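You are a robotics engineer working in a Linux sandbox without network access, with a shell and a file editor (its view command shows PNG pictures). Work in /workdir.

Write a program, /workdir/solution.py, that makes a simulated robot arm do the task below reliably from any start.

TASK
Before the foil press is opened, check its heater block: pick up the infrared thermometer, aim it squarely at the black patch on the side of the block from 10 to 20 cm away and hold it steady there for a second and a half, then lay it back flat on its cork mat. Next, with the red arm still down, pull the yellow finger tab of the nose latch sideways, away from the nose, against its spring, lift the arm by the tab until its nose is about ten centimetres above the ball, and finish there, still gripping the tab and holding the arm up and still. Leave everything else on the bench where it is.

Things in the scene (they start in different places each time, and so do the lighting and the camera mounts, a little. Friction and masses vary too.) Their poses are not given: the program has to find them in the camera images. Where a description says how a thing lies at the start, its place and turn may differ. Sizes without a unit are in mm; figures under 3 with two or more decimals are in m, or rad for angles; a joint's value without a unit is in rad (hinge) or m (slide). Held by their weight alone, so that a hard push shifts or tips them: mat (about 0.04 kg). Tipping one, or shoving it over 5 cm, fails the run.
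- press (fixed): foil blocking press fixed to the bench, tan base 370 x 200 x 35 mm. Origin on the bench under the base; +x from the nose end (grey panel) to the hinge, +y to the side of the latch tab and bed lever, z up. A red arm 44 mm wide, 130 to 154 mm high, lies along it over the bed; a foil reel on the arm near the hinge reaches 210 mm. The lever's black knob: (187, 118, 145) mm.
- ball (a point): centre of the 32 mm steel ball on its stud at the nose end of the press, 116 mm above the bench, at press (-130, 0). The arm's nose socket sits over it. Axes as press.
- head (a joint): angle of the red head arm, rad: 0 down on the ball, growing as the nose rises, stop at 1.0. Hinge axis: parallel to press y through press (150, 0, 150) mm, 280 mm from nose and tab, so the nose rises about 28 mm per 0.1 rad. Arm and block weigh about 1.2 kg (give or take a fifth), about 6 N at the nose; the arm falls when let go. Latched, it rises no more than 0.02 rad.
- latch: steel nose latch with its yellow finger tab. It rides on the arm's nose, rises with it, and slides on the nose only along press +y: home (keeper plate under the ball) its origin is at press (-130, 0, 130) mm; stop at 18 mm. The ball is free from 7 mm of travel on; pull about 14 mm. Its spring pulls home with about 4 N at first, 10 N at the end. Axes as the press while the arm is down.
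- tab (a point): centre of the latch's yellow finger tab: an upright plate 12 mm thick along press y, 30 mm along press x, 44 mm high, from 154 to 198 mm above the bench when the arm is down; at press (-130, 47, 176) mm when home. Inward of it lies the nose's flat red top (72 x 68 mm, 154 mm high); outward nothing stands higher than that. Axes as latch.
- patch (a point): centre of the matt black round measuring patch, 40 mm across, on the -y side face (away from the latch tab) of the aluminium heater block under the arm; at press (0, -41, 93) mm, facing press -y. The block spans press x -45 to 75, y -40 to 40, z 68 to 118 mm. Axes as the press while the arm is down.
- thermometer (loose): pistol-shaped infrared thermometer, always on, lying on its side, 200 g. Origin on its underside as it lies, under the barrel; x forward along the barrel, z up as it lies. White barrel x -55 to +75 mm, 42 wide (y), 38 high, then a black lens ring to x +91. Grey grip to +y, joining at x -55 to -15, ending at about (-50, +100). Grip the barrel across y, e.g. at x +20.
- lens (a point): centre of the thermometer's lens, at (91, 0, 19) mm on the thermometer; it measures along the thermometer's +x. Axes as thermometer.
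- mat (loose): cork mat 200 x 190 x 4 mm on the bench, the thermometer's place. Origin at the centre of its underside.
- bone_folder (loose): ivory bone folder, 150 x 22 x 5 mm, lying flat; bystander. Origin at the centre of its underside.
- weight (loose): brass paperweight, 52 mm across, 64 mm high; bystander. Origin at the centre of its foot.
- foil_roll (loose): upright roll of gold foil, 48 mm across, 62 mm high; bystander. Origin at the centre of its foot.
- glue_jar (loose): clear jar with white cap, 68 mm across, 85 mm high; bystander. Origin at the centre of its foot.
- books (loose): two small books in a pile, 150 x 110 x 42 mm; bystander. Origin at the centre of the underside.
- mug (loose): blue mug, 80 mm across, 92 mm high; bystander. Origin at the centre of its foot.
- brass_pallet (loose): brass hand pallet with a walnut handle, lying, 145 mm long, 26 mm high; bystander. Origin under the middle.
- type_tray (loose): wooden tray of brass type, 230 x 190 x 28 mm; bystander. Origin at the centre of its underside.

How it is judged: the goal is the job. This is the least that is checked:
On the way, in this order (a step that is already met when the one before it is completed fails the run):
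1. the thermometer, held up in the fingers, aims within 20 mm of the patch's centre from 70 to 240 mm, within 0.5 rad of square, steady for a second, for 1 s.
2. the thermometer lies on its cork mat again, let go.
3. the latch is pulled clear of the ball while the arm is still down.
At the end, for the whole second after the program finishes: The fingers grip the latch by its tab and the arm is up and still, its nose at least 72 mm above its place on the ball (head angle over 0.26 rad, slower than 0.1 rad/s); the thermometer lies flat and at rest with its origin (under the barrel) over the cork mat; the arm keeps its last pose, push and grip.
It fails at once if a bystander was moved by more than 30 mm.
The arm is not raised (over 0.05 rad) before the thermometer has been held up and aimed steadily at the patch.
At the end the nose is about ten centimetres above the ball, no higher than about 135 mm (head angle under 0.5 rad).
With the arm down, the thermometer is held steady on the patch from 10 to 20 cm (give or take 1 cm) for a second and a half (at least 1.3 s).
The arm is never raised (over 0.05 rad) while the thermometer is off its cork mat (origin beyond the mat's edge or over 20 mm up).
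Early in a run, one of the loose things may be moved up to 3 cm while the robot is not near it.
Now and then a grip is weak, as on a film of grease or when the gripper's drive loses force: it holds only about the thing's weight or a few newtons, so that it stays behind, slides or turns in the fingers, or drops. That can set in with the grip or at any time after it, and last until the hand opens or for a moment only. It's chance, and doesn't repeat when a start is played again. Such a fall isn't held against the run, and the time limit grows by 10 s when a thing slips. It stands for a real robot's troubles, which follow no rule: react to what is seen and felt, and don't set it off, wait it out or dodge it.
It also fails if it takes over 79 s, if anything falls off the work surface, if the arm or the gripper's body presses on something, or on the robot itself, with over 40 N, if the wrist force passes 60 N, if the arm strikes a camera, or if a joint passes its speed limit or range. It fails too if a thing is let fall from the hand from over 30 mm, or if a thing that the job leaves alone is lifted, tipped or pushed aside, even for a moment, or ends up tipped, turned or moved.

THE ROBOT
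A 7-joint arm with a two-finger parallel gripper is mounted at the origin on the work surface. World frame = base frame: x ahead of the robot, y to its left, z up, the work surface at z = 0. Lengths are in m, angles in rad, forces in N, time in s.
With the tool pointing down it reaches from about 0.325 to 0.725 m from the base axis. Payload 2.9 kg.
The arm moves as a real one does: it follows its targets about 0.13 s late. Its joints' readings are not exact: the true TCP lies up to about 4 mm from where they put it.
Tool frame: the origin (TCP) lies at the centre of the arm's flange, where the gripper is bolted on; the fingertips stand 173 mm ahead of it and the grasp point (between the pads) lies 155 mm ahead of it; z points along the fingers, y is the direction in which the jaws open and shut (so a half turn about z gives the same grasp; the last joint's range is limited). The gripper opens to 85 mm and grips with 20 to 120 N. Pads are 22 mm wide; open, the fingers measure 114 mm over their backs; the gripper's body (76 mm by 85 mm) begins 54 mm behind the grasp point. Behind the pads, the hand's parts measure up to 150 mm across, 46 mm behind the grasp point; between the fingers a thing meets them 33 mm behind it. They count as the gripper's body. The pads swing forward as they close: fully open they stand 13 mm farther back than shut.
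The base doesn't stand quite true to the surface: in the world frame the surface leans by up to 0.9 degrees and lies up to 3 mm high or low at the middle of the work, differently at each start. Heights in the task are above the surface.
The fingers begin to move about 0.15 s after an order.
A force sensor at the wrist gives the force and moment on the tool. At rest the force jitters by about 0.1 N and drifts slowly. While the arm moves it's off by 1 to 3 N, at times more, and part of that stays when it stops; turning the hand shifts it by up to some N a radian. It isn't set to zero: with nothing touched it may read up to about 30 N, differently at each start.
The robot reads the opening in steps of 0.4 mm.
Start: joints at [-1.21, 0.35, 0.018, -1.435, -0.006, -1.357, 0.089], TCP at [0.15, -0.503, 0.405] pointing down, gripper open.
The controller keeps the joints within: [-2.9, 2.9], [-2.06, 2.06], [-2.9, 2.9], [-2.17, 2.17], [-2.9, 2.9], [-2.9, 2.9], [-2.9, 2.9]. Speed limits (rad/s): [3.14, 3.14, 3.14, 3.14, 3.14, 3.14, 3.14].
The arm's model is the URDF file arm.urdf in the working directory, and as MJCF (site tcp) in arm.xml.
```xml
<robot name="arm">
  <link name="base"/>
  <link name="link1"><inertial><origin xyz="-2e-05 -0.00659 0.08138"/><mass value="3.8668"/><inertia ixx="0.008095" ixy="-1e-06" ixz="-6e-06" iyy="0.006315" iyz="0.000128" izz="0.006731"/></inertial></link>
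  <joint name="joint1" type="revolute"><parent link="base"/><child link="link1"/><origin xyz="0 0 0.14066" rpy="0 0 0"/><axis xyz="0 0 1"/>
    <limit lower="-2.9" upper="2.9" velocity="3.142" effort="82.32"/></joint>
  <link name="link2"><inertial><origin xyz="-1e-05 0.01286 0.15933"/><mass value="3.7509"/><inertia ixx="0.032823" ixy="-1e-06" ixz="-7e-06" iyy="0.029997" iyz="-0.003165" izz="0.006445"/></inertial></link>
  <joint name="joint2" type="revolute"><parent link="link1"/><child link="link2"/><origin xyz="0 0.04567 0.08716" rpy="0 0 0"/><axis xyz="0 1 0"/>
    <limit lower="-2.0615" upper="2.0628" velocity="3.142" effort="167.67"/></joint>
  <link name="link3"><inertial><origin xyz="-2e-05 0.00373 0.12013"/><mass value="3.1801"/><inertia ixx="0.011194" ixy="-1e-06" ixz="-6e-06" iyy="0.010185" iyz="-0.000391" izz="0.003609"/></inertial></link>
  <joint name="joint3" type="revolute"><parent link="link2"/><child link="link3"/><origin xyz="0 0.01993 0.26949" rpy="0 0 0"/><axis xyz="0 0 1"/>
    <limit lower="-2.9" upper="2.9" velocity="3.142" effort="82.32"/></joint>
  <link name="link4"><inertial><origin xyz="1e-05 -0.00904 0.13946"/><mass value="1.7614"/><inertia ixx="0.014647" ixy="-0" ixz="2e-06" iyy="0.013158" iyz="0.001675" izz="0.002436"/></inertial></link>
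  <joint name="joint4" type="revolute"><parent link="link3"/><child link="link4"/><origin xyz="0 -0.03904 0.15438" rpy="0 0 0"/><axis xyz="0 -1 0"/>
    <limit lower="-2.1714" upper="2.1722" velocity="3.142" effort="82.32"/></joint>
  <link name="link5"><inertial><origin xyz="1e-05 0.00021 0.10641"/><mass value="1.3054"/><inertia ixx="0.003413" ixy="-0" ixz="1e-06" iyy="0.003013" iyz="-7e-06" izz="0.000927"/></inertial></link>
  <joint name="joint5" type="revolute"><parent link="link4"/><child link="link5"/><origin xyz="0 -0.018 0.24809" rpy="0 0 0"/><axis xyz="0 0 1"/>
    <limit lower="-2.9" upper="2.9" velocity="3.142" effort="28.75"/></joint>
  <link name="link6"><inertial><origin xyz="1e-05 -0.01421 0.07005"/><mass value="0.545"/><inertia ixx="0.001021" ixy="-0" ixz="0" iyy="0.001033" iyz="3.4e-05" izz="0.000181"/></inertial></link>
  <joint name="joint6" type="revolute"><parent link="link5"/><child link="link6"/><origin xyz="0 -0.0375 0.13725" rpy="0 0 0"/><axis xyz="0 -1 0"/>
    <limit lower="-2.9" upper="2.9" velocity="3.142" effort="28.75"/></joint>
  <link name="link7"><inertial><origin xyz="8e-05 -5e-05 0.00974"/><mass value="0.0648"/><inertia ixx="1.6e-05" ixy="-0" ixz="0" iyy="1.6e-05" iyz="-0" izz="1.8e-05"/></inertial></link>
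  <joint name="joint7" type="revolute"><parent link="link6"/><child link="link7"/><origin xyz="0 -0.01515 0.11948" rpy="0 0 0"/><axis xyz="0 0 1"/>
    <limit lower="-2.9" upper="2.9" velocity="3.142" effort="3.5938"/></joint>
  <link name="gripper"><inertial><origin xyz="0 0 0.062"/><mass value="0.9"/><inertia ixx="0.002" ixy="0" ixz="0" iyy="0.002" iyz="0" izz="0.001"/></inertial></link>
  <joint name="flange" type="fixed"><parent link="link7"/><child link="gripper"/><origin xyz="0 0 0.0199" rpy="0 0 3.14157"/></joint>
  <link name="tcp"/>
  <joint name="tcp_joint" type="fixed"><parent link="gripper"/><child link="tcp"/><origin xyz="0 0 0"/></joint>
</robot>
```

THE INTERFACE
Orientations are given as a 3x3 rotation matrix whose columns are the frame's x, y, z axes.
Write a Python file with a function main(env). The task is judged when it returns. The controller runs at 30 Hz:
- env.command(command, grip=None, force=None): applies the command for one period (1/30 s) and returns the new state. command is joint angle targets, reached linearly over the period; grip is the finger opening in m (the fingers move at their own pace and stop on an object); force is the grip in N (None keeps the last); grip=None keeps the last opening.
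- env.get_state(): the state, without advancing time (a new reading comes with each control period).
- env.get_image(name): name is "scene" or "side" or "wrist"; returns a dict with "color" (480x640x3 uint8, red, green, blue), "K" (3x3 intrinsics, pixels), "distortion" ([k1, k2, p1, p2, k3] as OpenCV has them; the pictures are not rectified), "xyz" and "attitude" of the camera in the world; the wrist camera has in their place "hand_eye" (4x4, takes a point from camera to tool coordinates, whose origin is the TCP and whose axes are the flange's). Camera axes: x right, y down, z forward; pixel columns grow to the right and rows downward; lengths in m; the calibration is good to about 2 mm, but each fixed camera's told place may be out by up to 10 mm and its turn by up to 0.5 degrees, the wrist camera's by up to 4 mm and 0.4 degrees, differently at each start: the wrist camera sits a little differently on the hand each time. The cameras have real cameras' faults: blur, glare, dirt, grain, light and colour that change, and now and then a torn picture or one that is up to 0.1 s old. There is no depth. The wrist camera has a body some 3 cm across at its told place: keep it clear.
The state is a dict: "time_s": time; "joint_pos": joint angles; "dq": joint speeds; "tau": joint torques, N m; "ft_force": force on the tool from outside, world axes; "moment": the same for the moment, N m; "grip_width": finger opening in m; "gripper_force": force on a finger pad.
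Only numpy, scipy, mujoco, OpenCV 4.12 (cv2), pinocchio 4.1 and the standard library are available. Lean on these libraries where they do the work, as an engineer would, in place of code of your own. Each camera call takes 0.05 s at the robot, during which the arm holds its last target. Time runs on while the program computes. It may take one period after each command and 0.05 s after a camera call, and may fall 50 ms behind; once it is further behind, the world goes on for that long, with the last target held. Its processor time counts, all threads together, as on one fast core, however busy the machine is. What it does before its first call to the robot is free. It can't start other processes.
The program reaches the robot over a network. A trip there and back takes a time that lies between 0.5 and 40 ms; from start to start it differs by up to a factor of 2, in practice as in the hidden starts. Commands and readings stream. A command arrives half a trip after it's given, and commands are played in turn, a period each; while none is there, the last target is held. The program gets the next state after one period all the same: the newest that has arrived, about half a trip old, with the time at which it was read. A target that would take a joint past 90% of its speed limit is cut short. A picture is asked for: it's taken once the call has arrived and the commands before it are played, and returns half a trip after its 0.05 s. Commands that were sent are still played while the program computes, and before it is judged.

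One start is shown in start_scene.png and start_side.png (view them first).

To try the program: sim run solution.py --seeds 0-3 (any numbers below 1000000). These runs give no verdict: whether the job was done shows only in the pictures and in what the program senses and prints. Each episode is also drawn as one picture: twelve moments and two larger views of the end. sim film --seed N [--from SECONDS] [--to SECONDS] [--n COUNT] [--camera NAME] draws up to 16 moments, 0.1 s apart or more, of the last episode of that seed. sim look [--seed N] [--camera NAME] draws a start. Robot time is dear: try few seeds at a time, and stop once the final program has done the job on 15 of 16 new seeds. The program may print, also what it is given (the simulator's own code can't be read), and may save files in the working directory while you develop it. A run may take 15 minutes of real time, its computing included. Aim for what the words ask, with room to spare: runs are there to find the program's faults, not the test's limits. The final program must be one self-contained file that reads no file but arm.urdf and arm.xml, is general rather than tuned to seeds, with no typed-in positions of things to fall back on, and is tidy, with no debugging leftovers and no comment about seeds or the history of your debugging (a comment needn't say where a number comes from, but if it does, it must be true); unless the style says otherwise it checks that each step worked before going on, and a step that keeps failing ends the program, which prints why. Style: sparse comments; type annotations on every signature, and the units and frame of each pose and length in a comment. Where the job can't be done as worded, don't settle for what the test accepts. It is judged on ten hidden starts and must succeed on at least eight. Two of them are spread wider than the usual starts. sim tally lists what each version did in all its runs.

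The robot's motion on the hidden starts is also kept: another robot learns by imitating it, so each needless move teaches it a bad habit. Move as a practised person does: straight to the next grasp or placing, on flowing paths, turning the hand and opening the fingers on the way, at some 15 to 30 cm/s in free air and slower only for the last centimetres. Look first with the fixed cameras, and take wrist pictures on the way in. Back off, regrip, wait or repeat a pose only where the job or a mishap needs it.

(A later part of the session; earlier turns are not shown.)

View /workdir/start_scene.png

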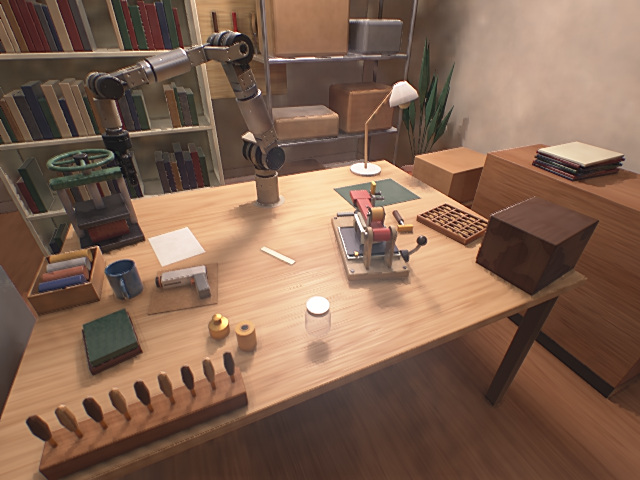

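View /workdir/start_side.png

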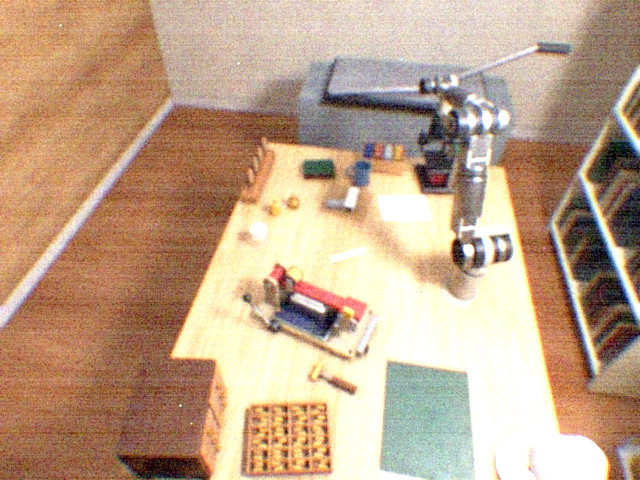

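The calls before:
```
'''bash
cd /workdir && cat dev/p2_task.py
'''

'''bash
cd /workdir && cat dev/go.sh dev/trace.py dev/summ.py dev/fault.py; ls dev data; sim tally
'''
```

```text


# ---------------------------------------------------------------- the arm

PERIOD = 1 / 30
GRASP = pose((0, 0, 0.155))  # hand frame (origin between the pads) in the tool frame
DOWN = pose(turn=(np.pi, 0, 0))
UP = np.array([0.0, 0.0, 1.0])
JOINT_LOW = np.array([-2.85, -2.0, -2.85, -2.14, -2.85, -2.85, -2.85])
JOINT_HIGH = np.array([2.85, 2.0, 2.85, -0.2, 2.85, 2.85, 2.85])  # keeps the elbow up
JOINT_SPEED = 2.5  # rad/s
SPEED, ACCELERATION, TURN_RATE = 0.27, 0.7, 1.6  # m/s, m/s^2, rad/s
SOFT_GRIP, FIRM_GRIP, BUMP = 20.0, 60.0, 18.0  # N


def hand_yaw(hand: Array) -> float:
    """Heading (rad) of a hand pose (world frame), unwrapped the way the last joint can turn."""
    azimuth = np.arctan2(hand[1, 3], hand[0, 3])
    return azimuth + wrap(heading(hand) - azimuth)


class Arm:
    """Moves the hand frame along smooth paths in the world frame."""

    def __init__(self, env: Any) -> None:
        self.env = env
        self.model = pin.buildModelFromUrdf("arm.urdf")
        self.data = self.model.createData()
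        self.flange = self.model.getFrameId("tcp")
        self.state = env.get_state()
        self.joints = np.array(self.state["joint_pos"])
        self.opening, self.squeeze = 0.085, SOFT_GRIP

    def hand_at(self, joints: Array) -> Array:
        pin.framesForwardKinematics(self.model, self.data, joints)
        return self.data.oMf[self.flange].homogeneous @ GRASP

    @property
    def hand(self) -> Array:
        return self.hand_at(self.state["joint_pos"])

    @property
    def target(self) -> Array:
        return self.hand_at(self.joints)

    @property
    def time(self) -> float:
        return self.state["time_s"]

    @property
    def width(self) -> float:
        return self.state["grip_width"]

    @property
    def force(self) -> Array:
        return np.array(self.state["ft_force"])

    def solve(self, hand: Array) -> Array:
        """Joint angles near the last target that put the hand at a pose in the world frame."""
        goal, joints = hand @ inverse(GRASP), self.joints.copy()
        for _ in range(4):
            jacobian = pin.computeFrameJacobian(self.model, self.data, joints, self.flange,
                                                pin.LOCAL_WORLD_ALIGNED)
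            now = self.hand_at(joints) @ inverse(GRASP)
            error = np.r_[goal[:3, 3] - now[:3, 3], pin.log3(goal[:3, :3] @ now[:3, :3].T)]
            damped = jacobian.T @ np.linalg.inv(jacobian @ jacobian.T + 1e-4 * np.eye(6))
            upright = np.array([0, 0, -0.02 * joints[2], 0, 0, 0, 0])
            joints += upright + damped @ (error - jacobian @ upright)
            joints = joints.clip(JOINT_LOW, JOINT_HIGH)
        return joints

    def step(self, hand: Array | None = None) -> None:
        """One control period towards a hand pose in the world frame, or holding the last."""
        if hand is not None:
            change = self.solve(hand) - self.joints
            self.joints = self.joints + change / max(1, abs(change).max() / JOINT_SPEED / PERIOD)
        self.state = self.env.command(self.joints, grip=self.opening, force=self.squeeze)

    def wait(self, seconds: float) -> None:
        for _ in range(round(seconds / PERIOD)):
            self.step()

    def settle(self, tolerance: float) -> None:
        """Let the hand catch up to within `tolerance` (m) of its target."""
        for _ in range(10):
            if np.linalg.norm(self.hand[:3, 3] - self.target[:3, 3]) < tolerance:
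                break
            self.step()

    def start_closing(self) -> None:
        """Close softly: at full force, pads that meet a thing askew would jerk the last joint."""
        self.opening, self.squeeze = 0.0, SOFT_GRIP
        self.step()

    def finish_closing(self, width: float) -> None:
        """Wait for the fingers to stop, check that they hold `width` (m), then grip firmly."""
        for _ in range(45):
            before = self.width
            self.step()
            if before - self.width < 0.001 and self.width < width + 0.006:
                break
        if abs(self.width - width) > 0.006:
            raise Mishap(f"the fingers stopped at {self.width / MM:.0f} mm, not {width / MM:.0f}")
        for self.squeeze in np.linspace(SOFT_GRIP, FIRM_GRIP, 5)[1:]:
            self.step()

    def open(self, opening: float) -> None:
        """Open the fingers to `opening` (m) and wait until they are nearly there."""
        self.opening = opening
        for _ in range(30):
            self.step()
            if self.width > opening - 0.008:
                break

    def guard(self, idle: Array, limit: float) -> None:
        """Stop where the hand is if the wrist force has left `idle` by more than `limit` (N)."""
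        push = np.linalg.norm(self.force - idle)
        if push > limit:
            self.step(self.hand)
            raise Blocked(f"the hand met {push:.0f} N")

    def travel(self, via: Sequence[Array], goal: Callable[[], Array], straight: float = 0.0,
               speed: float = SPEED) -> Iterator[float]:
        """Glide past the corners `via` (m, world) to `goal()`, yielding the way left (m).

        The goal may change on the way. The hand starts to turn after `straight` (m).
        """
        start, end = self.target, goal()
        corners = np.array([start[:3, 3], *via, end[:3, 3]])
        degree = min(2, len(corners) - 1)
        knots = np.r_[[0] * degree, np.linspace(0, 1, len(corners) - degree + 1), [1] * degree]
        points = BSpline(knots, corners, degree)(np.linspace(0, 1, 200))
        run = np.r_[0, np.cumsum(np.linalg.norm(np.diff(points, axis=0), axis=1) + 1e-7)]
        done = (run[1:] + run[:-1]) / 2
        left = run[-1] - done
        pace = np.minimum.reduce([np.sqrt(2 * ACCELERATION * np.minimum(done, left)),
                                  0.04 + 2.2 * left, np.full_like(left, speed)])

        yaws = hand_yaw(start), hand_yaw(end)
        leans = [pin.exp3(-yaw * UP) @ frame[:3, :3] for yaw, frame in zip(yaws, (start, end))]
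        lean = pin.log3(leans[0].T @ leans[1])
        angle = abs(yaws[1] - yaws[0]) + np.linalg.norm(lean)
        turning = np.array([min(straight, 0.3 * run[-1]), max(run[-1] - 0.11, 0.7 * run[-1])])
        within = (done > turning[0]) & (done < turning[1])
        pace[within] = pace[within].clip(0, np.ptp(turning) * TURN_RATE / (1.5 * angle + 1e-3))

        times = np.r_[0, np.cumsum(np.diff(run) / pace)]
        ticks = np.arange(-2 * PERIOD, times[-1] + 3 * PERIOD, PERIOD)
        progress = gaussian_filter1d(np.interp(ticks, times, run), 2, mode="nearest")
        progress[-1] = run[-1]
        turned = ease((progress - turning[0]) / np.ptp(turning))

        idle = self.force
        wanted, eased, applied = np.zeros((3, 6))
        for tick in itertools.count():
            if tick >= len(ticks) and abs(wanted - applied)[:3].max() < 0.0003:
                return
            i = min(tick, len(ticks) - 1)
            latest = goal()
            wanted = np.r_[latest[:3, 3] - end[:3, 3], pin.log3(latest[:3, :3] @ end[:3, :3].T)]
            eased = eased + 0.3 * (wanted - eased)
            applied = applied + 0.3 * (eased - applied)
            hand = pose([np.interp(progress[i], run, axis) for axis in points.T] + applied[:3],
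                        applied[3:])
            hand[:3, :3] = (hand[:3, :3] @ pin.exp3(np.interp(turned[i], (0, 1), yaws) * UP)
                            @ leans[0] @ pin.exp3(turned[i] * lean))
            self.step(hand)
            self.guard(idle, BUMP)
            idle = idle + 0.02 * (self.force - idle)
            yield run[-1] - progress[i]

    def move(self, goal: Array, speed: float = SPEED) -> None:
        """Go straight to a hand pose in the world frame."""
        for _ in self.travel([], lambda: goal, speed=speed):
            pass

    def arch(self, goal: Array, height: float) -> list[Array]:
        """Corners of a path that crosses at `height` (m, world) and comes down onto `goal`."""
        start, end = self.target[:3, 3], goal[:3, 3]
        corners = [np.r_[end[:2], height], end + 0.4 * (height - end[2]) * UP]
        if start[2] < height - 0.02:
            corners.insert(0, np.r_[start[:2], min(height, start[2] + 0.14)])
        return corners


# ---------------------------------------------------------------- the job

BENCH = pose((0.5, 0, 0))  # middle of the arm's working area, in the world frame
MAT_TOP = 0.004  # m above the bench
BARREL_GRIP = pose((0.016, 0, 0.022))  # where the pads hold it, in the thermometer's frame
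BARREL_WIDTH = 0.042
LENS = pose((0.091, 0, 0.019))  # in the thermometer's frame
PATCH = pose((0, -0.041, 0.093), (0, 0, np.pi / 2))  # in the press frame; x points into the block
AIM_RANGE, AIM_TOLERANCE, AIM_TIME = 0.145, 0.008, 1.7  # m, m, s
CARRY_HEIGHT = 0.14  # m, of the hand; the thermometer then clears the mug and the jar
TAB_GRIP = pose((0, 0.001, 0.003))  # in the latch frame; outward, as the latch yields that way
TAB_WIDTH, TAB_OPENING, PULL = 0.012, 0.06, 0.014  # m
HEAD_ANGLE = 0.37  # rad: less the robot's sag, this puts the nose 0.1 m above the ball
ATTEMPTS = 4


class Job:
    def __init__(self, env: Any) -> None:
        self.env = env
        self.scene = Scene()
        self.arm = Arm(env)
        self.lenses: dict[str, tuple[Array, Array]] = {}
        self.thermometer = THERMOMETER
        self.lean = 0.01  # rad, how far from flat the thermometer is expected to lie
        self.home: Array | None = None  # the thermometer's place on the mat, in the world frame
        self.baseline: Picture | None = None  # the thermometer as gripped, while it is held

        self.scene.put("bench", "world", BENCH, (0, 0, 0.003), (0.008, 0.008, 0))
        self.scene.put("press", "bench", np.eye(4), 0, 0)
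        self.scene.put("head", "press", HINGE, 0, 0)
        self.scene.put("latch", "head", inverse(HINGE) @ TAB, 0, 0)
        self.scene.put("thermometer", "bench", np.eye(4), 0, 0)

    def say(self, text: str) -> None:
        print(f"{self.arm.time:5.1f} s  {text}")

    # ------------------------------------------------------------ looking

    def shoot(self, camera: str) -> Picture:
        """Take a picture and note where the tool was when it was exposed."""
        before = self.arm.state
        shot = self.env.get_image(camera)
        after = self.arm.state = self.env.get_state()
        share = 1 - 0.05 / max(after["time_s"] - before["time_s"], 0.05)
        joints = (1 - share) * before["joint_pos"] + share * after["joint_pos"]
        self.scene.put("tool", "world", self.arm.hand_at(joints) @ inverse(GRASP), 0.0005, 0.001)
        if camera not in self.lenses:
            self.lenses[camera] = cv2.initUndistortRectifyMap(
                shot["K"], shot["distortion"], None, shot["K"], shot["color"].shape[1::-1],
                cv2.CV_16SC2)
            if camera == "wrist":
                self.scene.put(camera, "tool", shot["hand_eye"], 0.002, 0.003)
            else:
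                mount = pose(shot["xyz"])
                mount[:3, :3] = shot["attitude"]
                self.scene.put(camera, "world", mount, 0.005, 0.005)
        rgb = cv2.remap(shot["color"], *self.lenses[camera], cv2.INTER_LINEAR)
        return Picture(camera, cv2.GaussianBlur(tones(rgb), (5, 5), 0.8), shot["K"])

    def fingers(self) -> list[Part]:
        return hand_parts(self.arm.width)

    def survey(self) -> None:
        """Find the press and the thermometer, and calibrate the wrist camera on the open pads."""
        scene = self.scene
        for _ in range(ATTEMPTS):
            if scene.fit(self.shoot("wrist"), hand_parts(self.arm.width, True), WOOD,
                         (20, 6, 3), 0.6) >= 0.6:
                break
        else:
            self.say("the pads can't be made out; using the wrist camera's told place")
        for attempt in range(ATTEMPTS):
            pictures = [self.shoot("side"), self.shoot("scene")]
            rough = scene.search(pictures, PRESS, WOOD, np.eye(4), (0.3, 0.5),
                                 np.arange(24) * np.pi / 12, 0.02, 2)
            _, place = max((scene.search(pictures, PRESS, WOOD, guess, (0.04, 0.04),
                                         np.linspace(-0.18, 0.18, 7), 0.008)[0]
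                            for _, guess in rough), key=lambda match: match[0])
            scene.put("press", "bench", place, (0.015, 0.015, 0), (0, 0, 0.05))
            found = [scene.fit(picture, PRESS, WOOD, (10, 7, 7), 0.33) for picture in pictures]
            score = self.find_thermometer(pictures, [THERMOMETER])
            if min(found) >= 0.33 and score > 0.5:
                return
            if attempt >= 2 and max(found) > 0.4 and score > 0.38:
                self.say("the fixed cameras see poorly; going on with their best match")
                return
        raise Failure("the press and the thermometer can't both be seen")

    def find_thermometer(self, pictures: Sequence[Picture], models: Sequence[list[Part]]) -> float:
        """Search all of the bench within reach; returns the best match's score."""
        matches = []
        for parts in models:
            for _, guess in self.scene.search(pictures, parts, CORK, pose((0, 0, MAT_TOP)),
                                              (0.3, 0.6), np.arange(24) * np.pi / 12, 0.01, 3):
                match = self.scene.search(pictures, parts, CORK, guess, (0.018, 0.018),
                                          np.linspace(-0.18, 0.18, 5), 0.006)[0]
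                matches.append((*match, parts))
        score, place, self.thermometer = max(matches, key=lambda match: match[0])
        self.scene.put("thermometer", "bench", place, 0.01, 0.05)
        return score

    def sight_thermometer(self, afresh: bool) -> bool:
        """Measure the lying thermometer with the wrist camera, searching nearby if `afresh`."""
        scene, picture = self.scene, self.shoot("wrist")
        place = old = scene.poses["thermometer"]
        if afresh:
            _, place = scene.search([picture], self.thermometer, CORK, old, (0.06, 0.06),
                                    np.linspace(-0.4, 0.4, 9), 0.005)[0]
        scene.put("thermometer", "bench", place, 0.008, (self.lean, self.lean, 0.06))
        if scene.fit(picture, self.thermometer + self.fingers(), CORK, (16, 6, 3), 0.45) < 0.45:
            scene.poses["thermometer"] = old
            return False
        return True

    def sight_press(self, afresh: bool) -> bool:
        """Measure the press with the wrist camera, searching nearby if `afresh`."""
        scene, picture = self.scene, self.shoot("wrist")
        place = old = scene.poses["press"]
        if afresh:
            _, place = scene.search([picture], PRESS, WOOD, old, (0.03, 0.03), np.zeros(1), 0.004)[0]
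        scene.put("press", "bench", place, 0.006, (0.004, 0.004, 0.02))
        if scene.fit(picture, PRESS + self.fingers(), WOOD, (14, 6, 3), 0.33) < 0.33:
            scene.poses["press"] = old
            return False
< truncated lines 310-360 >
... = inverse(arm.target) @ scene.world("thermometer")
        arm.finish_closing(BARREL_WIDTH)

        # Closing centres the barrel between the pads and squares it to them.
        held = DOWN @ pose(turn=flip * UP) @ pose(turn=(0, np.arcsin(lying[2, 0]), 0))
        held[:3, 3] = lying[0, 3], 0, lying[2, 3]
        scene.put("pinch", "tool", GRASP @ held @ BARREL_GRIP, 0, 0)
        scene.put("thermometer", "pinch", inverse(BARREL_GRIP), 0, 0)
        self.baseline = self.shoot("wrist")

    def anchor_cameras(self) -> None:
        """Correct the fixed cameras, and so the press, by the hand and the thermometer under it."""
        scene = self.scene
        wrist, *fixed = [self.shoot(camera) for camera in ("wrist", "scene", "side")]
        place = scene.poses["thermometer"]
        scene.put("thermometer", "bench", pose((*place[:2, 3], MAT_TOP), heading(place) * UP),
                  (0.004, 0.004, 0.001), (0.005, 0.005, 0.03))
        scene.fit(wrist, self.thermometer + hand_parts(0.08), CORK, (14, 6, 3), 0.45)
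        for picture in fixed:
            scene.fit(picture, self.thermometer + GRIPPER, WOOD, (12, 12), 0.25)
        self.home = scene.world("thermometer")

    def held(self) -> Array:
        """The thermometer's pose in the hand frame."""
        return inverse(GRASP) @ self.scene.poses["pinch"] @ inverse(BARREL_GRIP)

    def droop(self) -> float:
        """How far (rad) the barrel has turned in the fingers; positive with its rear end down."""
        return float(np.arcsin(-self.held()[2, 0]))

    def check_barrel(self) -> None:
        if self.arm.width < BARREL_WIDTH - 0.012:
            self.baseline = None
            raise Mishap("the thermometer slipped out of the fingers")

    def sits_as_gripped(self) -> bool:
        """Whether the thermometer is unmoved in the fingers; if not, measure how it sits now."""
        scene, parts = self.scene, self.thermometer + hand_parts(BARREL_WIDTH)
        for _ in range(2):
            picture = self.shoot("wrist")
            self.check_barrel()
            turn, likeness = scene.turn_since(self.baseline, picture, parts, "pinch")
            if abs(turn) < 0.04 and likeness > 0.5:
                return True
        upright = scene.poses["pinch"] @ pose(turn=(0, self.droop(), 0))
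        guesses = [upright @ pose((0, 0, -slide), (0, -droop, 0))
                   for slide in (0, 0.008) for droop in np.arange(0, 0.95, 0.15)]
        scene.put("pinch", "tool", scene.poses["pinch"], (0.006, 0.001, 0.004), (0.02, 0.1, 0.01))
        scene.fit_best(picture, parts, CORK, "pinch", guesses, 0.4)
        return False

    def check_seat(self) -> None:
        if not self.sits_as_gripped():
            raise Mishap(f"the thermometer has shifted in the fingers (by {self.droop():.2f} rad)")

    def aim_pose(self, held: Array) -> Array:
        """Hand pose (world) that aims a thermometer sitting at `held` (hand frame) at the patch."""
        return self.scene.world("press") @ PATCH @ pose((-AIM_RANGE, 0, 0)) @ inverse(held @ LENS)

    def aim_error(self) -> Array:
        """Range error and the spot's offsets from the patch's centre (m, patch frame)."""
        lens = inverse(self.scene.world("press") @ PATCH) @ self.arm.hand @ self.held() @ LENS
        spot = lens[:3, 3] - lens[:3, 0] * lens[0, 3] / lens[0, 0]
        return np.r_[-lens[0, 3] - AIM_RANGE, spot[1:]]

    def measure(self) -> None:
        """Carry the thermometer to the patch and hold it there."""
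        arm = self.arm
        aim = self.aim_pose(self.held())
        via = [np.r_[p[:2, 3], CARRY_HEIGHT] for p in (arm.target, aim)]
        checked = False
        for _ in arm.travel(via, lambda: aim, 0.07):
            self.check_barrel()
            if not checked and arm.hand[2, 3] > 0.06:
                checked = True
                self.check_seat()
        arm.settle(0.001)
        end = arm.time + AIM_TIME
        while arm.time < end:
            arm.wait(min(0.4, end - arm.time))
            self.check_seat()
        error = self.aim_error()
        if np.linalg.norm(error) > AIM_TOLERANCE:
            raise Mishap(f"the hand stands {np.linalg.norm(error) / MM:.0f} mm off its aim")
        self.say(f"held on the patch from {(AIM_RANGE + error[0]) / MM:.0f} mm")

    def set_down_poses(self) -> tuple[Array, Array]:
        """Hand poses (world) at which the thermometer first touches its place, and lies flat."""
        held = self.held()
        square = DOWN @ pose(turn=(0, 0, 0 if held[0, 0] > 0 else np.pi))
        pinch = inverse(held)[:3, 3]
        flat = self.home @ pose((*pinch[:2], max(pinch[2], 0.018) + 0.001)) @ inverse(square)
        end = np.array([-0.055 if self.droop() > 0 else 0.075, 0, 0])
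        touch = flat.copy()
        if abs(self.droop()) > 0.06:
            touch[:3, 3] += carry(self.home, end) - carry(flat @ held, end)
        return touch, flat

    def lay_back(self) -> None:
        arm = self.arm
        touch, flat = self.set_down_poses()
        far = np.linalg.norm(arm.target[:2, 3] - touch[:2, 3]) > 0.04
        via = arm.arch(touch, CARRY_HEIGHT + touch[2, 3] - flat[2, 3]) if far else []
        checked, left = False, np.inf
        try:
            for left in arm.travel(via, lambda: touch, 0.04):
                self.check_barrel()
                if not checked and left < 0.07:
                    checked = True
                    if not self.sits_as_gripped():
                        touch, flat = self.set_down_poses()
            if touch[2, 3] > flat[2, 3]:
                arm.squeeze = SOFT_GRIP  # lets it swing flat between the pads
                arm.move(flat, 0.06)
            arm.settle(0.001)
        except Blocked:
            if left > 0.04:
                raise
        self.baseline = None
        arm.open(0.07)
        self.scene.put("thermometer", "bench", inverse(self.scene.world("bench")) @ self.home, 0, 0)
        if not (any(self.sight_thermometer(afresh) for afresh in (False, True))
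                and self.lies_on_mat()):
            raise Mishap("the thermometer isn't lying where it was put")

    def lies_on_mat(self) -> bool:
        offset = inverse(self.home) @ self.scene.world("thermometer")
        return (np.linalg.norm(offset[:2, 3]) < 0.035 and abs(offset[2, 3]) < 0.008
                and offset[2, 2] > 0.995)

    def find_again(self) -> None:
        """After a mishap, find the thermometer wherever it has come to lie."""
        arm = self.arm
        self.lean = 0.04
        arm.open(0.085)
        if self.sight_thermometer_below():
            return
        above = arm.target
        above[2, 3] = max(above[2, 3], 0.2)
        arm.move(above)
        for _ in range(ATTEMPTS):
            if self.sight_thermometer_below() or self.find_thermometer(
                    [self.shoot("side"), self.shoot("scene")], [THERMOMETER, OVERTURNED]) > 0.42:
                return
        raise Failure("the thermometer can't be found")

    def sight_thermometer_below(self) -> bool:
        """Search the bench under the hand with the wrist camera."""
        scene, picture = self.scene, self.shoot("wrist")
        below = pose((*(inverse(scene.world("bench")) @ self.arm.hand)[:2, 3], MAT_TOP / 2))
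        for parts in (THERMOMETER, OVERTURNED):
            for _, place in scene.search([picture], parts, CORK, below, (0.14, 0.14),
                                         np.arange(36) * np.pi / 18, 0.006, 2):
                scene.put("thermometer", "bench", place, (0.008, 0.008, 0.004), (0.05, 0.05, 0.1))
                if scene.fit(picture, parts + self.fingers(), CORK, (20, 10, 5, 3), 0.5) >= 0.5:
                    self.thermometer = parts
                    return True
        return False

    def check_heater(self) -> None:
        measured, located, mishaps = False, True, 0
        while not (measured and located and self.lies_on_mat()):
            try:
                if self.baseline is not None:
                    self.lay_back()
                    located = True
                elif not located:
                    self.find_again()
                    located = True
                else:
                    located = False
                    self.pick()
                    if not measured:
                        self.measure()
                        measured = True
            except Mishap as mishap:
                self.say(str(mishap))
                mishaps += 1
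                if mishaps > ATTEMPTS:
                    raise Failure("the heater block check keeps going wrong") from mishap
        self.say("the thermometer is back on its mat")

    # ------------------------------------------------------------ latch and head

    def tab_grasp(self) -> Array:
        """Hand pose (world) on the tab, with the latch home and the head as last seen."""
        return self.scene.world("head") @ inverse(HINGE) @ TAB @ TAB_GRIP @ DOWN

    def head_angle(self) -> float:
        return float(pin.log3(self.scene.poses["head"][:3, :3])[1])

    def latch_travel(self) -> float:
        return float((HINGE @ self.scene.poses["latch"] - TAB)[1, 3])

    def sight_head(self, angles: Iterable[float], travel: float) -> bool:
        """Measure head angle and latch travel, starting from guesses of them (rad, m)."""
        scene = self.scene
        guesses = [HINGE @ pose(turn=(0, angle, 0)) for angle in angles]
        for _ in range(3):
            picture = self.shoot("wrist")
            scene.loosen("tool", 0.002, 0.004)
            scene.put("head", "press", guesses[0], 0, (0, 0.02, 0))
            scene.put("latch", "head", inverse(HINGE) @ TAB @ pose((0, travel, 0)), (0, 0.004, 0), 0)
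            if scene.fit_best(picture, PRESS + self.fingers(), WOOD, "head", guesses, 0.33) >= 0.33:
                return True
        return False

    def check_tab(self) -> None:
        if self.arm.width < TAB_WIDTH / 2:
            raise Mishap("the tab slipped out of the fingers")

    def reach_tab(self) -> None:
        for _ in range(ATTEMPTS):
            grasp = self.tab_grasp()
            try:
                self.approach(self.arm.arch(grasp, grasp[2, 3] + 0.14), self.tab_grasp,
                              self.sight_press, TAB_OPENING)
                return
            except Mishap as mishap:
                self.say(str(mishap))
        raise Failure("the tab can't be reached")

    def pull_latch(self) -> None:
        """Pull until the hand itself has gone far enough: the arm gives way to the spring."""
        arm, head = self.arm, self.scene.world("head")
        outward, start, idle = head[:3, 1], arm.target, arm.force
        home, ahead = head[:3, 3] @ outward + TAB[1, 3], 0.0
        for _ in range(2):
            pace = 0.0
            while (left := home + PULL - arm.hand[:3, 3] @ outward) > 0.0005 and ahead < 0.035:
                pace = min(pace + 0.3 * PERIOD, 0.05, 0.004 + 4 * left)
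                ahead += pace * PERIOD
                arm.step(pose(outward * ahead) @ start)
                self.check_tab()
                arm.guard(idle, 35.0)
            if not self.sight_head([self.head_angle()], PULL):
                raise Mishap("the latch can't be made out")
            travel = self.latch_travel()
            if travel > PULL - 0.003:
                self.say(f"latch pulled {travel / MM:.1f} mm")
                return
            home = arm.hand[:3, 3] @ outward - travel
        raise Mishap(f"the latch stays at {travel / MM:.1f} mm")

    def swing(self, angle: float) -> None:
        """Carry the gripped tab round the hinge by `angle` (rad, positive up), keeping the pull."""
        arm, hinge = self.arm, self.scene.world("press") @ HINGE
        start, idle = inverse(hinge) @ arm.target, arm.force
        outward = arm.hand[:3, 3] @ hinge[:3, 1]
        ticks = round((0.4 + 2.4 * abs(angle)) / PERIOD)
        for share in ease(np.arange(1, ticks + 1) / ticks):
            start[1, 3] += 0.1 * (outward - arm.hand[:3, 3] @ hinge[:3, 1])
            arm.step(hinge @ pose(turn=(0, share * angle, 0)) @ start)
            self.check_tab()
            arm.guard(idle, 30.0)
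        arm.settle(0.001)

    def hand_angle(self) -> float:
        """Head angle (rad) at which the tab would sit properly in the hand."""
        hinge = self.scene.world("press") @ HINGE
        x, _, z = (inverse(hinge) @ self.arm.hand)[:3, 3]
        x0, _, z0 = (inverse(HINGE) @ TAB @ TAB_GRIP)[:3, 3]
        return float(np.arctan2(z, -x) - np.arctan2(z0, -x0))

    def sight_carried_head(self) -> bool:
        return self.sight_head(self.hand_angle() - np.array([0, 0.04, 0.08, 0.12]), PULL)

    def confirm_raised(self) -> None:
        angles = []
        for _ in range(2):
            self.arm.wait(0.15)
            self.check_tab()
            if not self.sight_carried_head():
                raise Mishap("the raised arm can't be made out")
            angles.append(self.head_angle())
        if self.hand_angle() - angles[1] > 0.03 or angles[0] - angles[1] > 0.012:
            raise Mishap("the tab is sliding in the fingers")
        if self.arm.state["gripper_force"] < SOFT_GRIP:
            raise Mishap("the grip on the tab has gone slack")
        self.say(f"holding the arm at {angles[1]:.3f} rad, "
                 f"its nose {280 * np.sin(angles[1]):.0f} mm above the ball")

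    def return_to_tab(self) -> None:
        """After a mishap: lower the head if it is still held, let go, and line up afresh."""
        arm = self.arm
        if TAB_WIDTH / 2 < arm.width < 2 * TAB_WIDTH:
            try:
                self.swing(-self.head_angle() if self.sight_carried_head() else -self.hand_angle())
            except Mishap as mishap:
                self.say(str(mishap))
        arm.open(TAB_OPENING)
        if not self.sight_head(np.arange(0, 0.22, 0.03), 0):
            raise Mishap("the press's arm can't be made out")
        grasp = self.tab_grasp()
        high = arm.target[2, 3] > grasp[2, 3] + 0.06
        for _ in arm.travel([carry(grasp, -0.05 * UP)] if high else [], lambda: grasp):
            pass
        arm.settle(0.0015)

    def raise_head(self) -> None:
        self.reach_tab()
        for attempt in range(ATTEMPTS):
            try:
                if attempt:
                    self.return_to_tab()
                self.arm.start_closing()
                if not attempt:
                    self.sight_press(False)
                self.arm.finish_closing(TAB_WIDTH)
                self.pull_latch()
                self.swing(HEAD_ANGLE - self.head_angle())
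                self.confirm_raised()
                return
            except Mishap as mishap:
                self.say(str(mishap))
        raise Failure("lifting the arm by its tab keeps going wrong")


def main(env: Any) -> None:
    job = Job(env)
    try:
        job.survey()
        job.check_heater()
        job.raise_head()
    except Failure as reason:
        job.say(f"giving up: {reason}")
```

```text
#!/bin/bash
# usage: go.sh seeds [extra file]
cd /workdir; [ -f dev/p2_task.py ] && cat dev/p1_vision.py dev/p2_task.py > solution.py
cat solution.py dev/trace.py $2 > dev/traced.py
sim run dev/traced.py --seeds $1 | tee /tmp/last.txt
python - <<'P'
import re,os
s=None
for l in open('/tmp/last.txt'):
    m=re.match(r'seed (\d+):',l)
    if m:s=m[1]
    m=re.search(r'data/run_\S+pkl',l)
    if m: os.rename(m[0],'data/ep%s.pkl'%s)
P


# ======== dev instrumentation
import pickle, time, os
_main=main; LOGS={'cmd':[],'fit':[],'say':[],'search':[]}; _J=[None]; _cur={}
class _Env:
    def __init__(s,e): s.e=e
    def get_state(s): return s.e.get_state()
    def get_image(s,n):
        im=s.e.get_image(n);_cur['im']=im;return im
    def command(s,q,grip=None,force=None):
        st=s.e.command(q,grip=FAULT(s,grip),force=force);LOGS['cmd'].append((np.array(q),grip,st));return st
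def FAULT(s,grip): return grip
_shoot=Job.shoot
def shoot(self,c):
    _J[0]=self;p=_shoot(self,c);p.raw=_cur['im'];p.t=self.arm.time;return p
Job.shoot=shoot
_fit=Scene.fit
def fit(self,p,parts,g,r,least):
    b=dict(self.poses);cov=self.covariance.copy();f=_fit(self,p,parts,g,r,least)
    import sys
    fr=sys._getframe(1);who=fr.f_code.co_name
    if who=='fit_best': who=fr.f_back.f_code.co_name+'*'
    LOGS['fit'].append(dict(t=p.t,who=who,cam=p.camera,raw=p.raw,parts=[tuple(vars(x).values()) for x in parts],g=g,r=r,least=least,f=f,before=b,cov=cov,after=dict(self.poses),parents=dict(self.parents)))
    return f
Scene.fit=fit
_ts=Scene.turn_since
def ts(self,b,p,parts,name):
    r=_ts(self,b,p,parts,name)
    LOGS['fit'].append(dict(t=p.t,who='seat %.3f'%r[0],turn=r[0],cam=p.camera,raw=p.raw,base=b.raw,parts=[tuple(vars(x).values()) for x in parts],g=CORK,f=r[1],before=dict(self.poses),cov=self.covariance.copy(),after=dict(self.poses),parents=dict(self.parents)))
    return r
Scene.turn_since=ts
def main(env):
    try:_main(_Env(env))
    finally:
        fn='data/run_%d_%d.pkl'%(time.time(),os.getpid());pickle.dump(LOGS,open(fn,'wb'));print(fn)
from show import *
for s in sys.argv[1:]:
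    L=ep(s);B=best(L);w=lambda n:[f for f in B if f['who'].startswith(n)]
    fs=lambda n:' '.join('%.2f'%f['f'] for f in w(n))
    print('==',s,'survey',fs('survey'),'| therm',fs('sight_thermometer'),'| anchor',fs('anchor'),'| press',fs('sight_press'),'| head',fs('sight_head'))
    print('   seat',' '.join('%.3f/%.2f'%(f['turn'],f['f']) for f in w('seat')))
    if not w('sight_press') or not w('seat'):continue
    truth=sc(w('sight_press')[-1]).world('press');C=L['cmd'];t=np.array([c[2]['time_s'] for c in C]);H=np.array([fk(c[2]['joint_pos'])@GRASP for c in C])
    best_f=min(w('seat'),key=lambda f:np.linalg.norm((inverse(truth@PATCH)@sc(f).world('thermometer')@LENS)[:3,3]-(-AIM_RANGE,0,0)))
    l=inverse(truth@PATCH)@sc(best_f).world('thermometer')@LENS;spot=l[:3,3]-l[:3,0]*l[0,3]/l[0,0]
    v=np.linalg.norm(np.diff(H[:,:3,3],axis=0),axis=1)/np.maximum(np.diff(t),1e-3);near=np.linalg.norm(H[:,:3,3]-H[abs(t-best_f['t']).argmin(),:3,3],axis=1)<.0015
    f=w('sight_press')[-1];g=inverse(sc(f).world('latch'))@sc(f).world('tool')@GRASP;e=sc(w('sight_head')[-1]) if w('sight_head') else sc(f)
    a=sc(w('anchor')[0]);ga=inverse(a.world('thermometer'))@a.world('tool')@GRASP
    print('   aim range %.0f spot'%(-l[0,3]*1e3),(spot[1:]*1e3).round(1),'angle %.3f still %.2fs'%(np.arccos(l[0,0]),np.ptp(t[near])),'| barrel',(ga[:3,3]*1e3).round(1),'| tab',(g[:3,3]*1e3).round(1),'yaw %.3f'%heading(g),'| end latch %.1f'%((HINGE@e.poses['latch']-TAB)[1,3]*1e3),'vmax %.2f'%np.percentile(v,98))

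_st={}
def _once(name,cond):
    t=_J[0].arm.time
    if name not in _st and cond: _st[name]=t;print('   [inject %s at %.1f]'%(name,t))
    return t-_st[name] if name in _st else 1e9
def FAULT(s,grip):
    j=_J[0];a=j.arm;z=a.hand[2,3];w=a.width
    if j.baseline is not None:
        if 'behind' in MODE and _once('behind',True)<.55: return .046
        if 'turn' in MODE and _once('turn',z>.11 )<TURN_T: return TURN_W
        if 'late' in MODE and _once('late',abs(j.aim_error()[0])<.002)-.8>0 and _once('late2',a.time-_st.get('late',1e9)>.8)<TURN_T: return TURN_W
        if 'drop' in MODE and _once('drop',abs(j.aim_error()[0])<.002)<.2: return .06
    elif w<.03 and z>.15:
        if 'tablost' in MODE and _once('tablost',z>.235)<.3: return .02
        if 'tabslide' in MODE and _once('tabslide',z>.25)<TAB_T: return TAB_W
        if 'tabstay' in MODE and _once('tabstay',z>.183 and a.force is not None and j.scene.poses['latch'][1,3]>.055)<.45: return .014
    return grip
if 'fakeslide' in MODE:
    _cr=Job.confirm_raised
    def cr(self):
        if 'fs' not in _st: _st['fs']=1;raise Mishap('[fake slide]')
        _cr(self)
    Job.confirm_raised=cr
data:
cap_1799219672106_1151.pkl
cap_1799219672604_1152.pkl
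cap_1799219696728_1959.pkl
cap_1799219697343_1963.pkl
cap_1799219700555_1961.pkl
cap_1799219702670_1960.pkl
cap_1799219715461_3245.pkl
cap_1799219718699_3379.pkl
cap_1799219723188_3434.pkl
cap_1799219725506_3438.pkl
cap_1799219737153_4502.pkl
cap_1799219738471_4704.pkl
cap_1799219743806_4906.pkl
cap_1799219746559_4962.pkl
cap_1799219753517_5879.pkl
cap_1799219756165_6027.pkl
cap_1799219759412_6343.pkl
cap_1799219764229_6600.pkl
cap_1799219772291_7329.pkl
cap_1799219773049_7541.pkl
cap_1799219777510_7753.pkl
cap_1799219781875_8135.pkl
cap_1799219787681_9001.pkl
cap_1799219788233_9135.pkl
ep0.pkl
ep11.pkl
ep12.pkl
ep14.pkl
ep16.pkl
ep19.pkl
ep2.pkl
ep21.pkl
ep3.pkl
ep5.pkl
ep7.pkl
ep9.pkl
index.txt
survey.pkl

dev:
an.py
an2.py
bias.py
cap.py
common.py
fault.py
ft.py
go.sh
held.py
opt.py
opt2.py
p1_vision.py
p2_task.py
show.py
summ.py
survey.py
sv.py
t1.py
t2.py
t3.py
t4.py
t5.py
t6.py
trace.py
traced.py
tri.py
tri2.py
vtool.py
z.py
versions 1-1: 24 runs
version 2, dev/survey.py: 1 runs, on seeds 3; peak wrist force 47 N, highest fall 0 mm, largest shift of a thing to be left alone 0 mm
version 3, dev/survey.py: 1 runs, on seeds 3; peak wrist force 3 N, highest fall 0 mm, largest shift of a thing to be left alone 0 mm
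version 4, dev/traced.py: 1 runs, on seeds 3; peak wrist force 20 N, highest fall 0 mm, largest shift of a thing to be left alone 0 mm
version 5, dev/traced.py: 4 runs, on seeds 0,9,16,21; peak wrist force 24 N, highest fall 0 mm, largest shift of a thing to be left alone 0 mm
version 6, dev/traced.py: 6 runs, on seeds 0,2,5,9,11,19; peak wrist force 24 N, highest fall 0 mm, largest shift of a thing to be left alone 0 mm
version 7, dev/traced.py: 1 runs, on seeds 2; peak wrist force 24 N, highest fall 0 mm, largest shift of a thing to be left alone 0 mm
version 8, dev/traced.py: 1 runs, on seeds 5; peak wrist force 19 N, highest fall 86 mm, largest shift of a thing to be left alone 0 mm
version 9, dev/traced.py: 1 runs, on seeds 19; peak wrist force 18 N, highest fall 46 mm, largest shift of a thing to be left alone 0 mm
version 10, dev/traced.py: 1 runs, on seeds 7; peak wrist force 22 N, highest fall 0 mm, largest shift of a thing to be left alone 0 mm
version 11, dev/traced.py: 1 runs, on seeds 12; peak wrist force 13 N, highest fall 3 mm, largest shift of a thing to be left alone 0 mm
version 12, dev/traced.py: 1 runs, on seeds 14; peak wrist force 20 N, highest fall 69 mm, largest shift of a thing to be left alone 0 mm
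version 13, dev/traced.py: 1 runs, on seeds 14; peak wrist force 19 N, highest fall 69 mm, largest shift of a thing to be left alone 0 mm
The program as it stands hasn't run.
```

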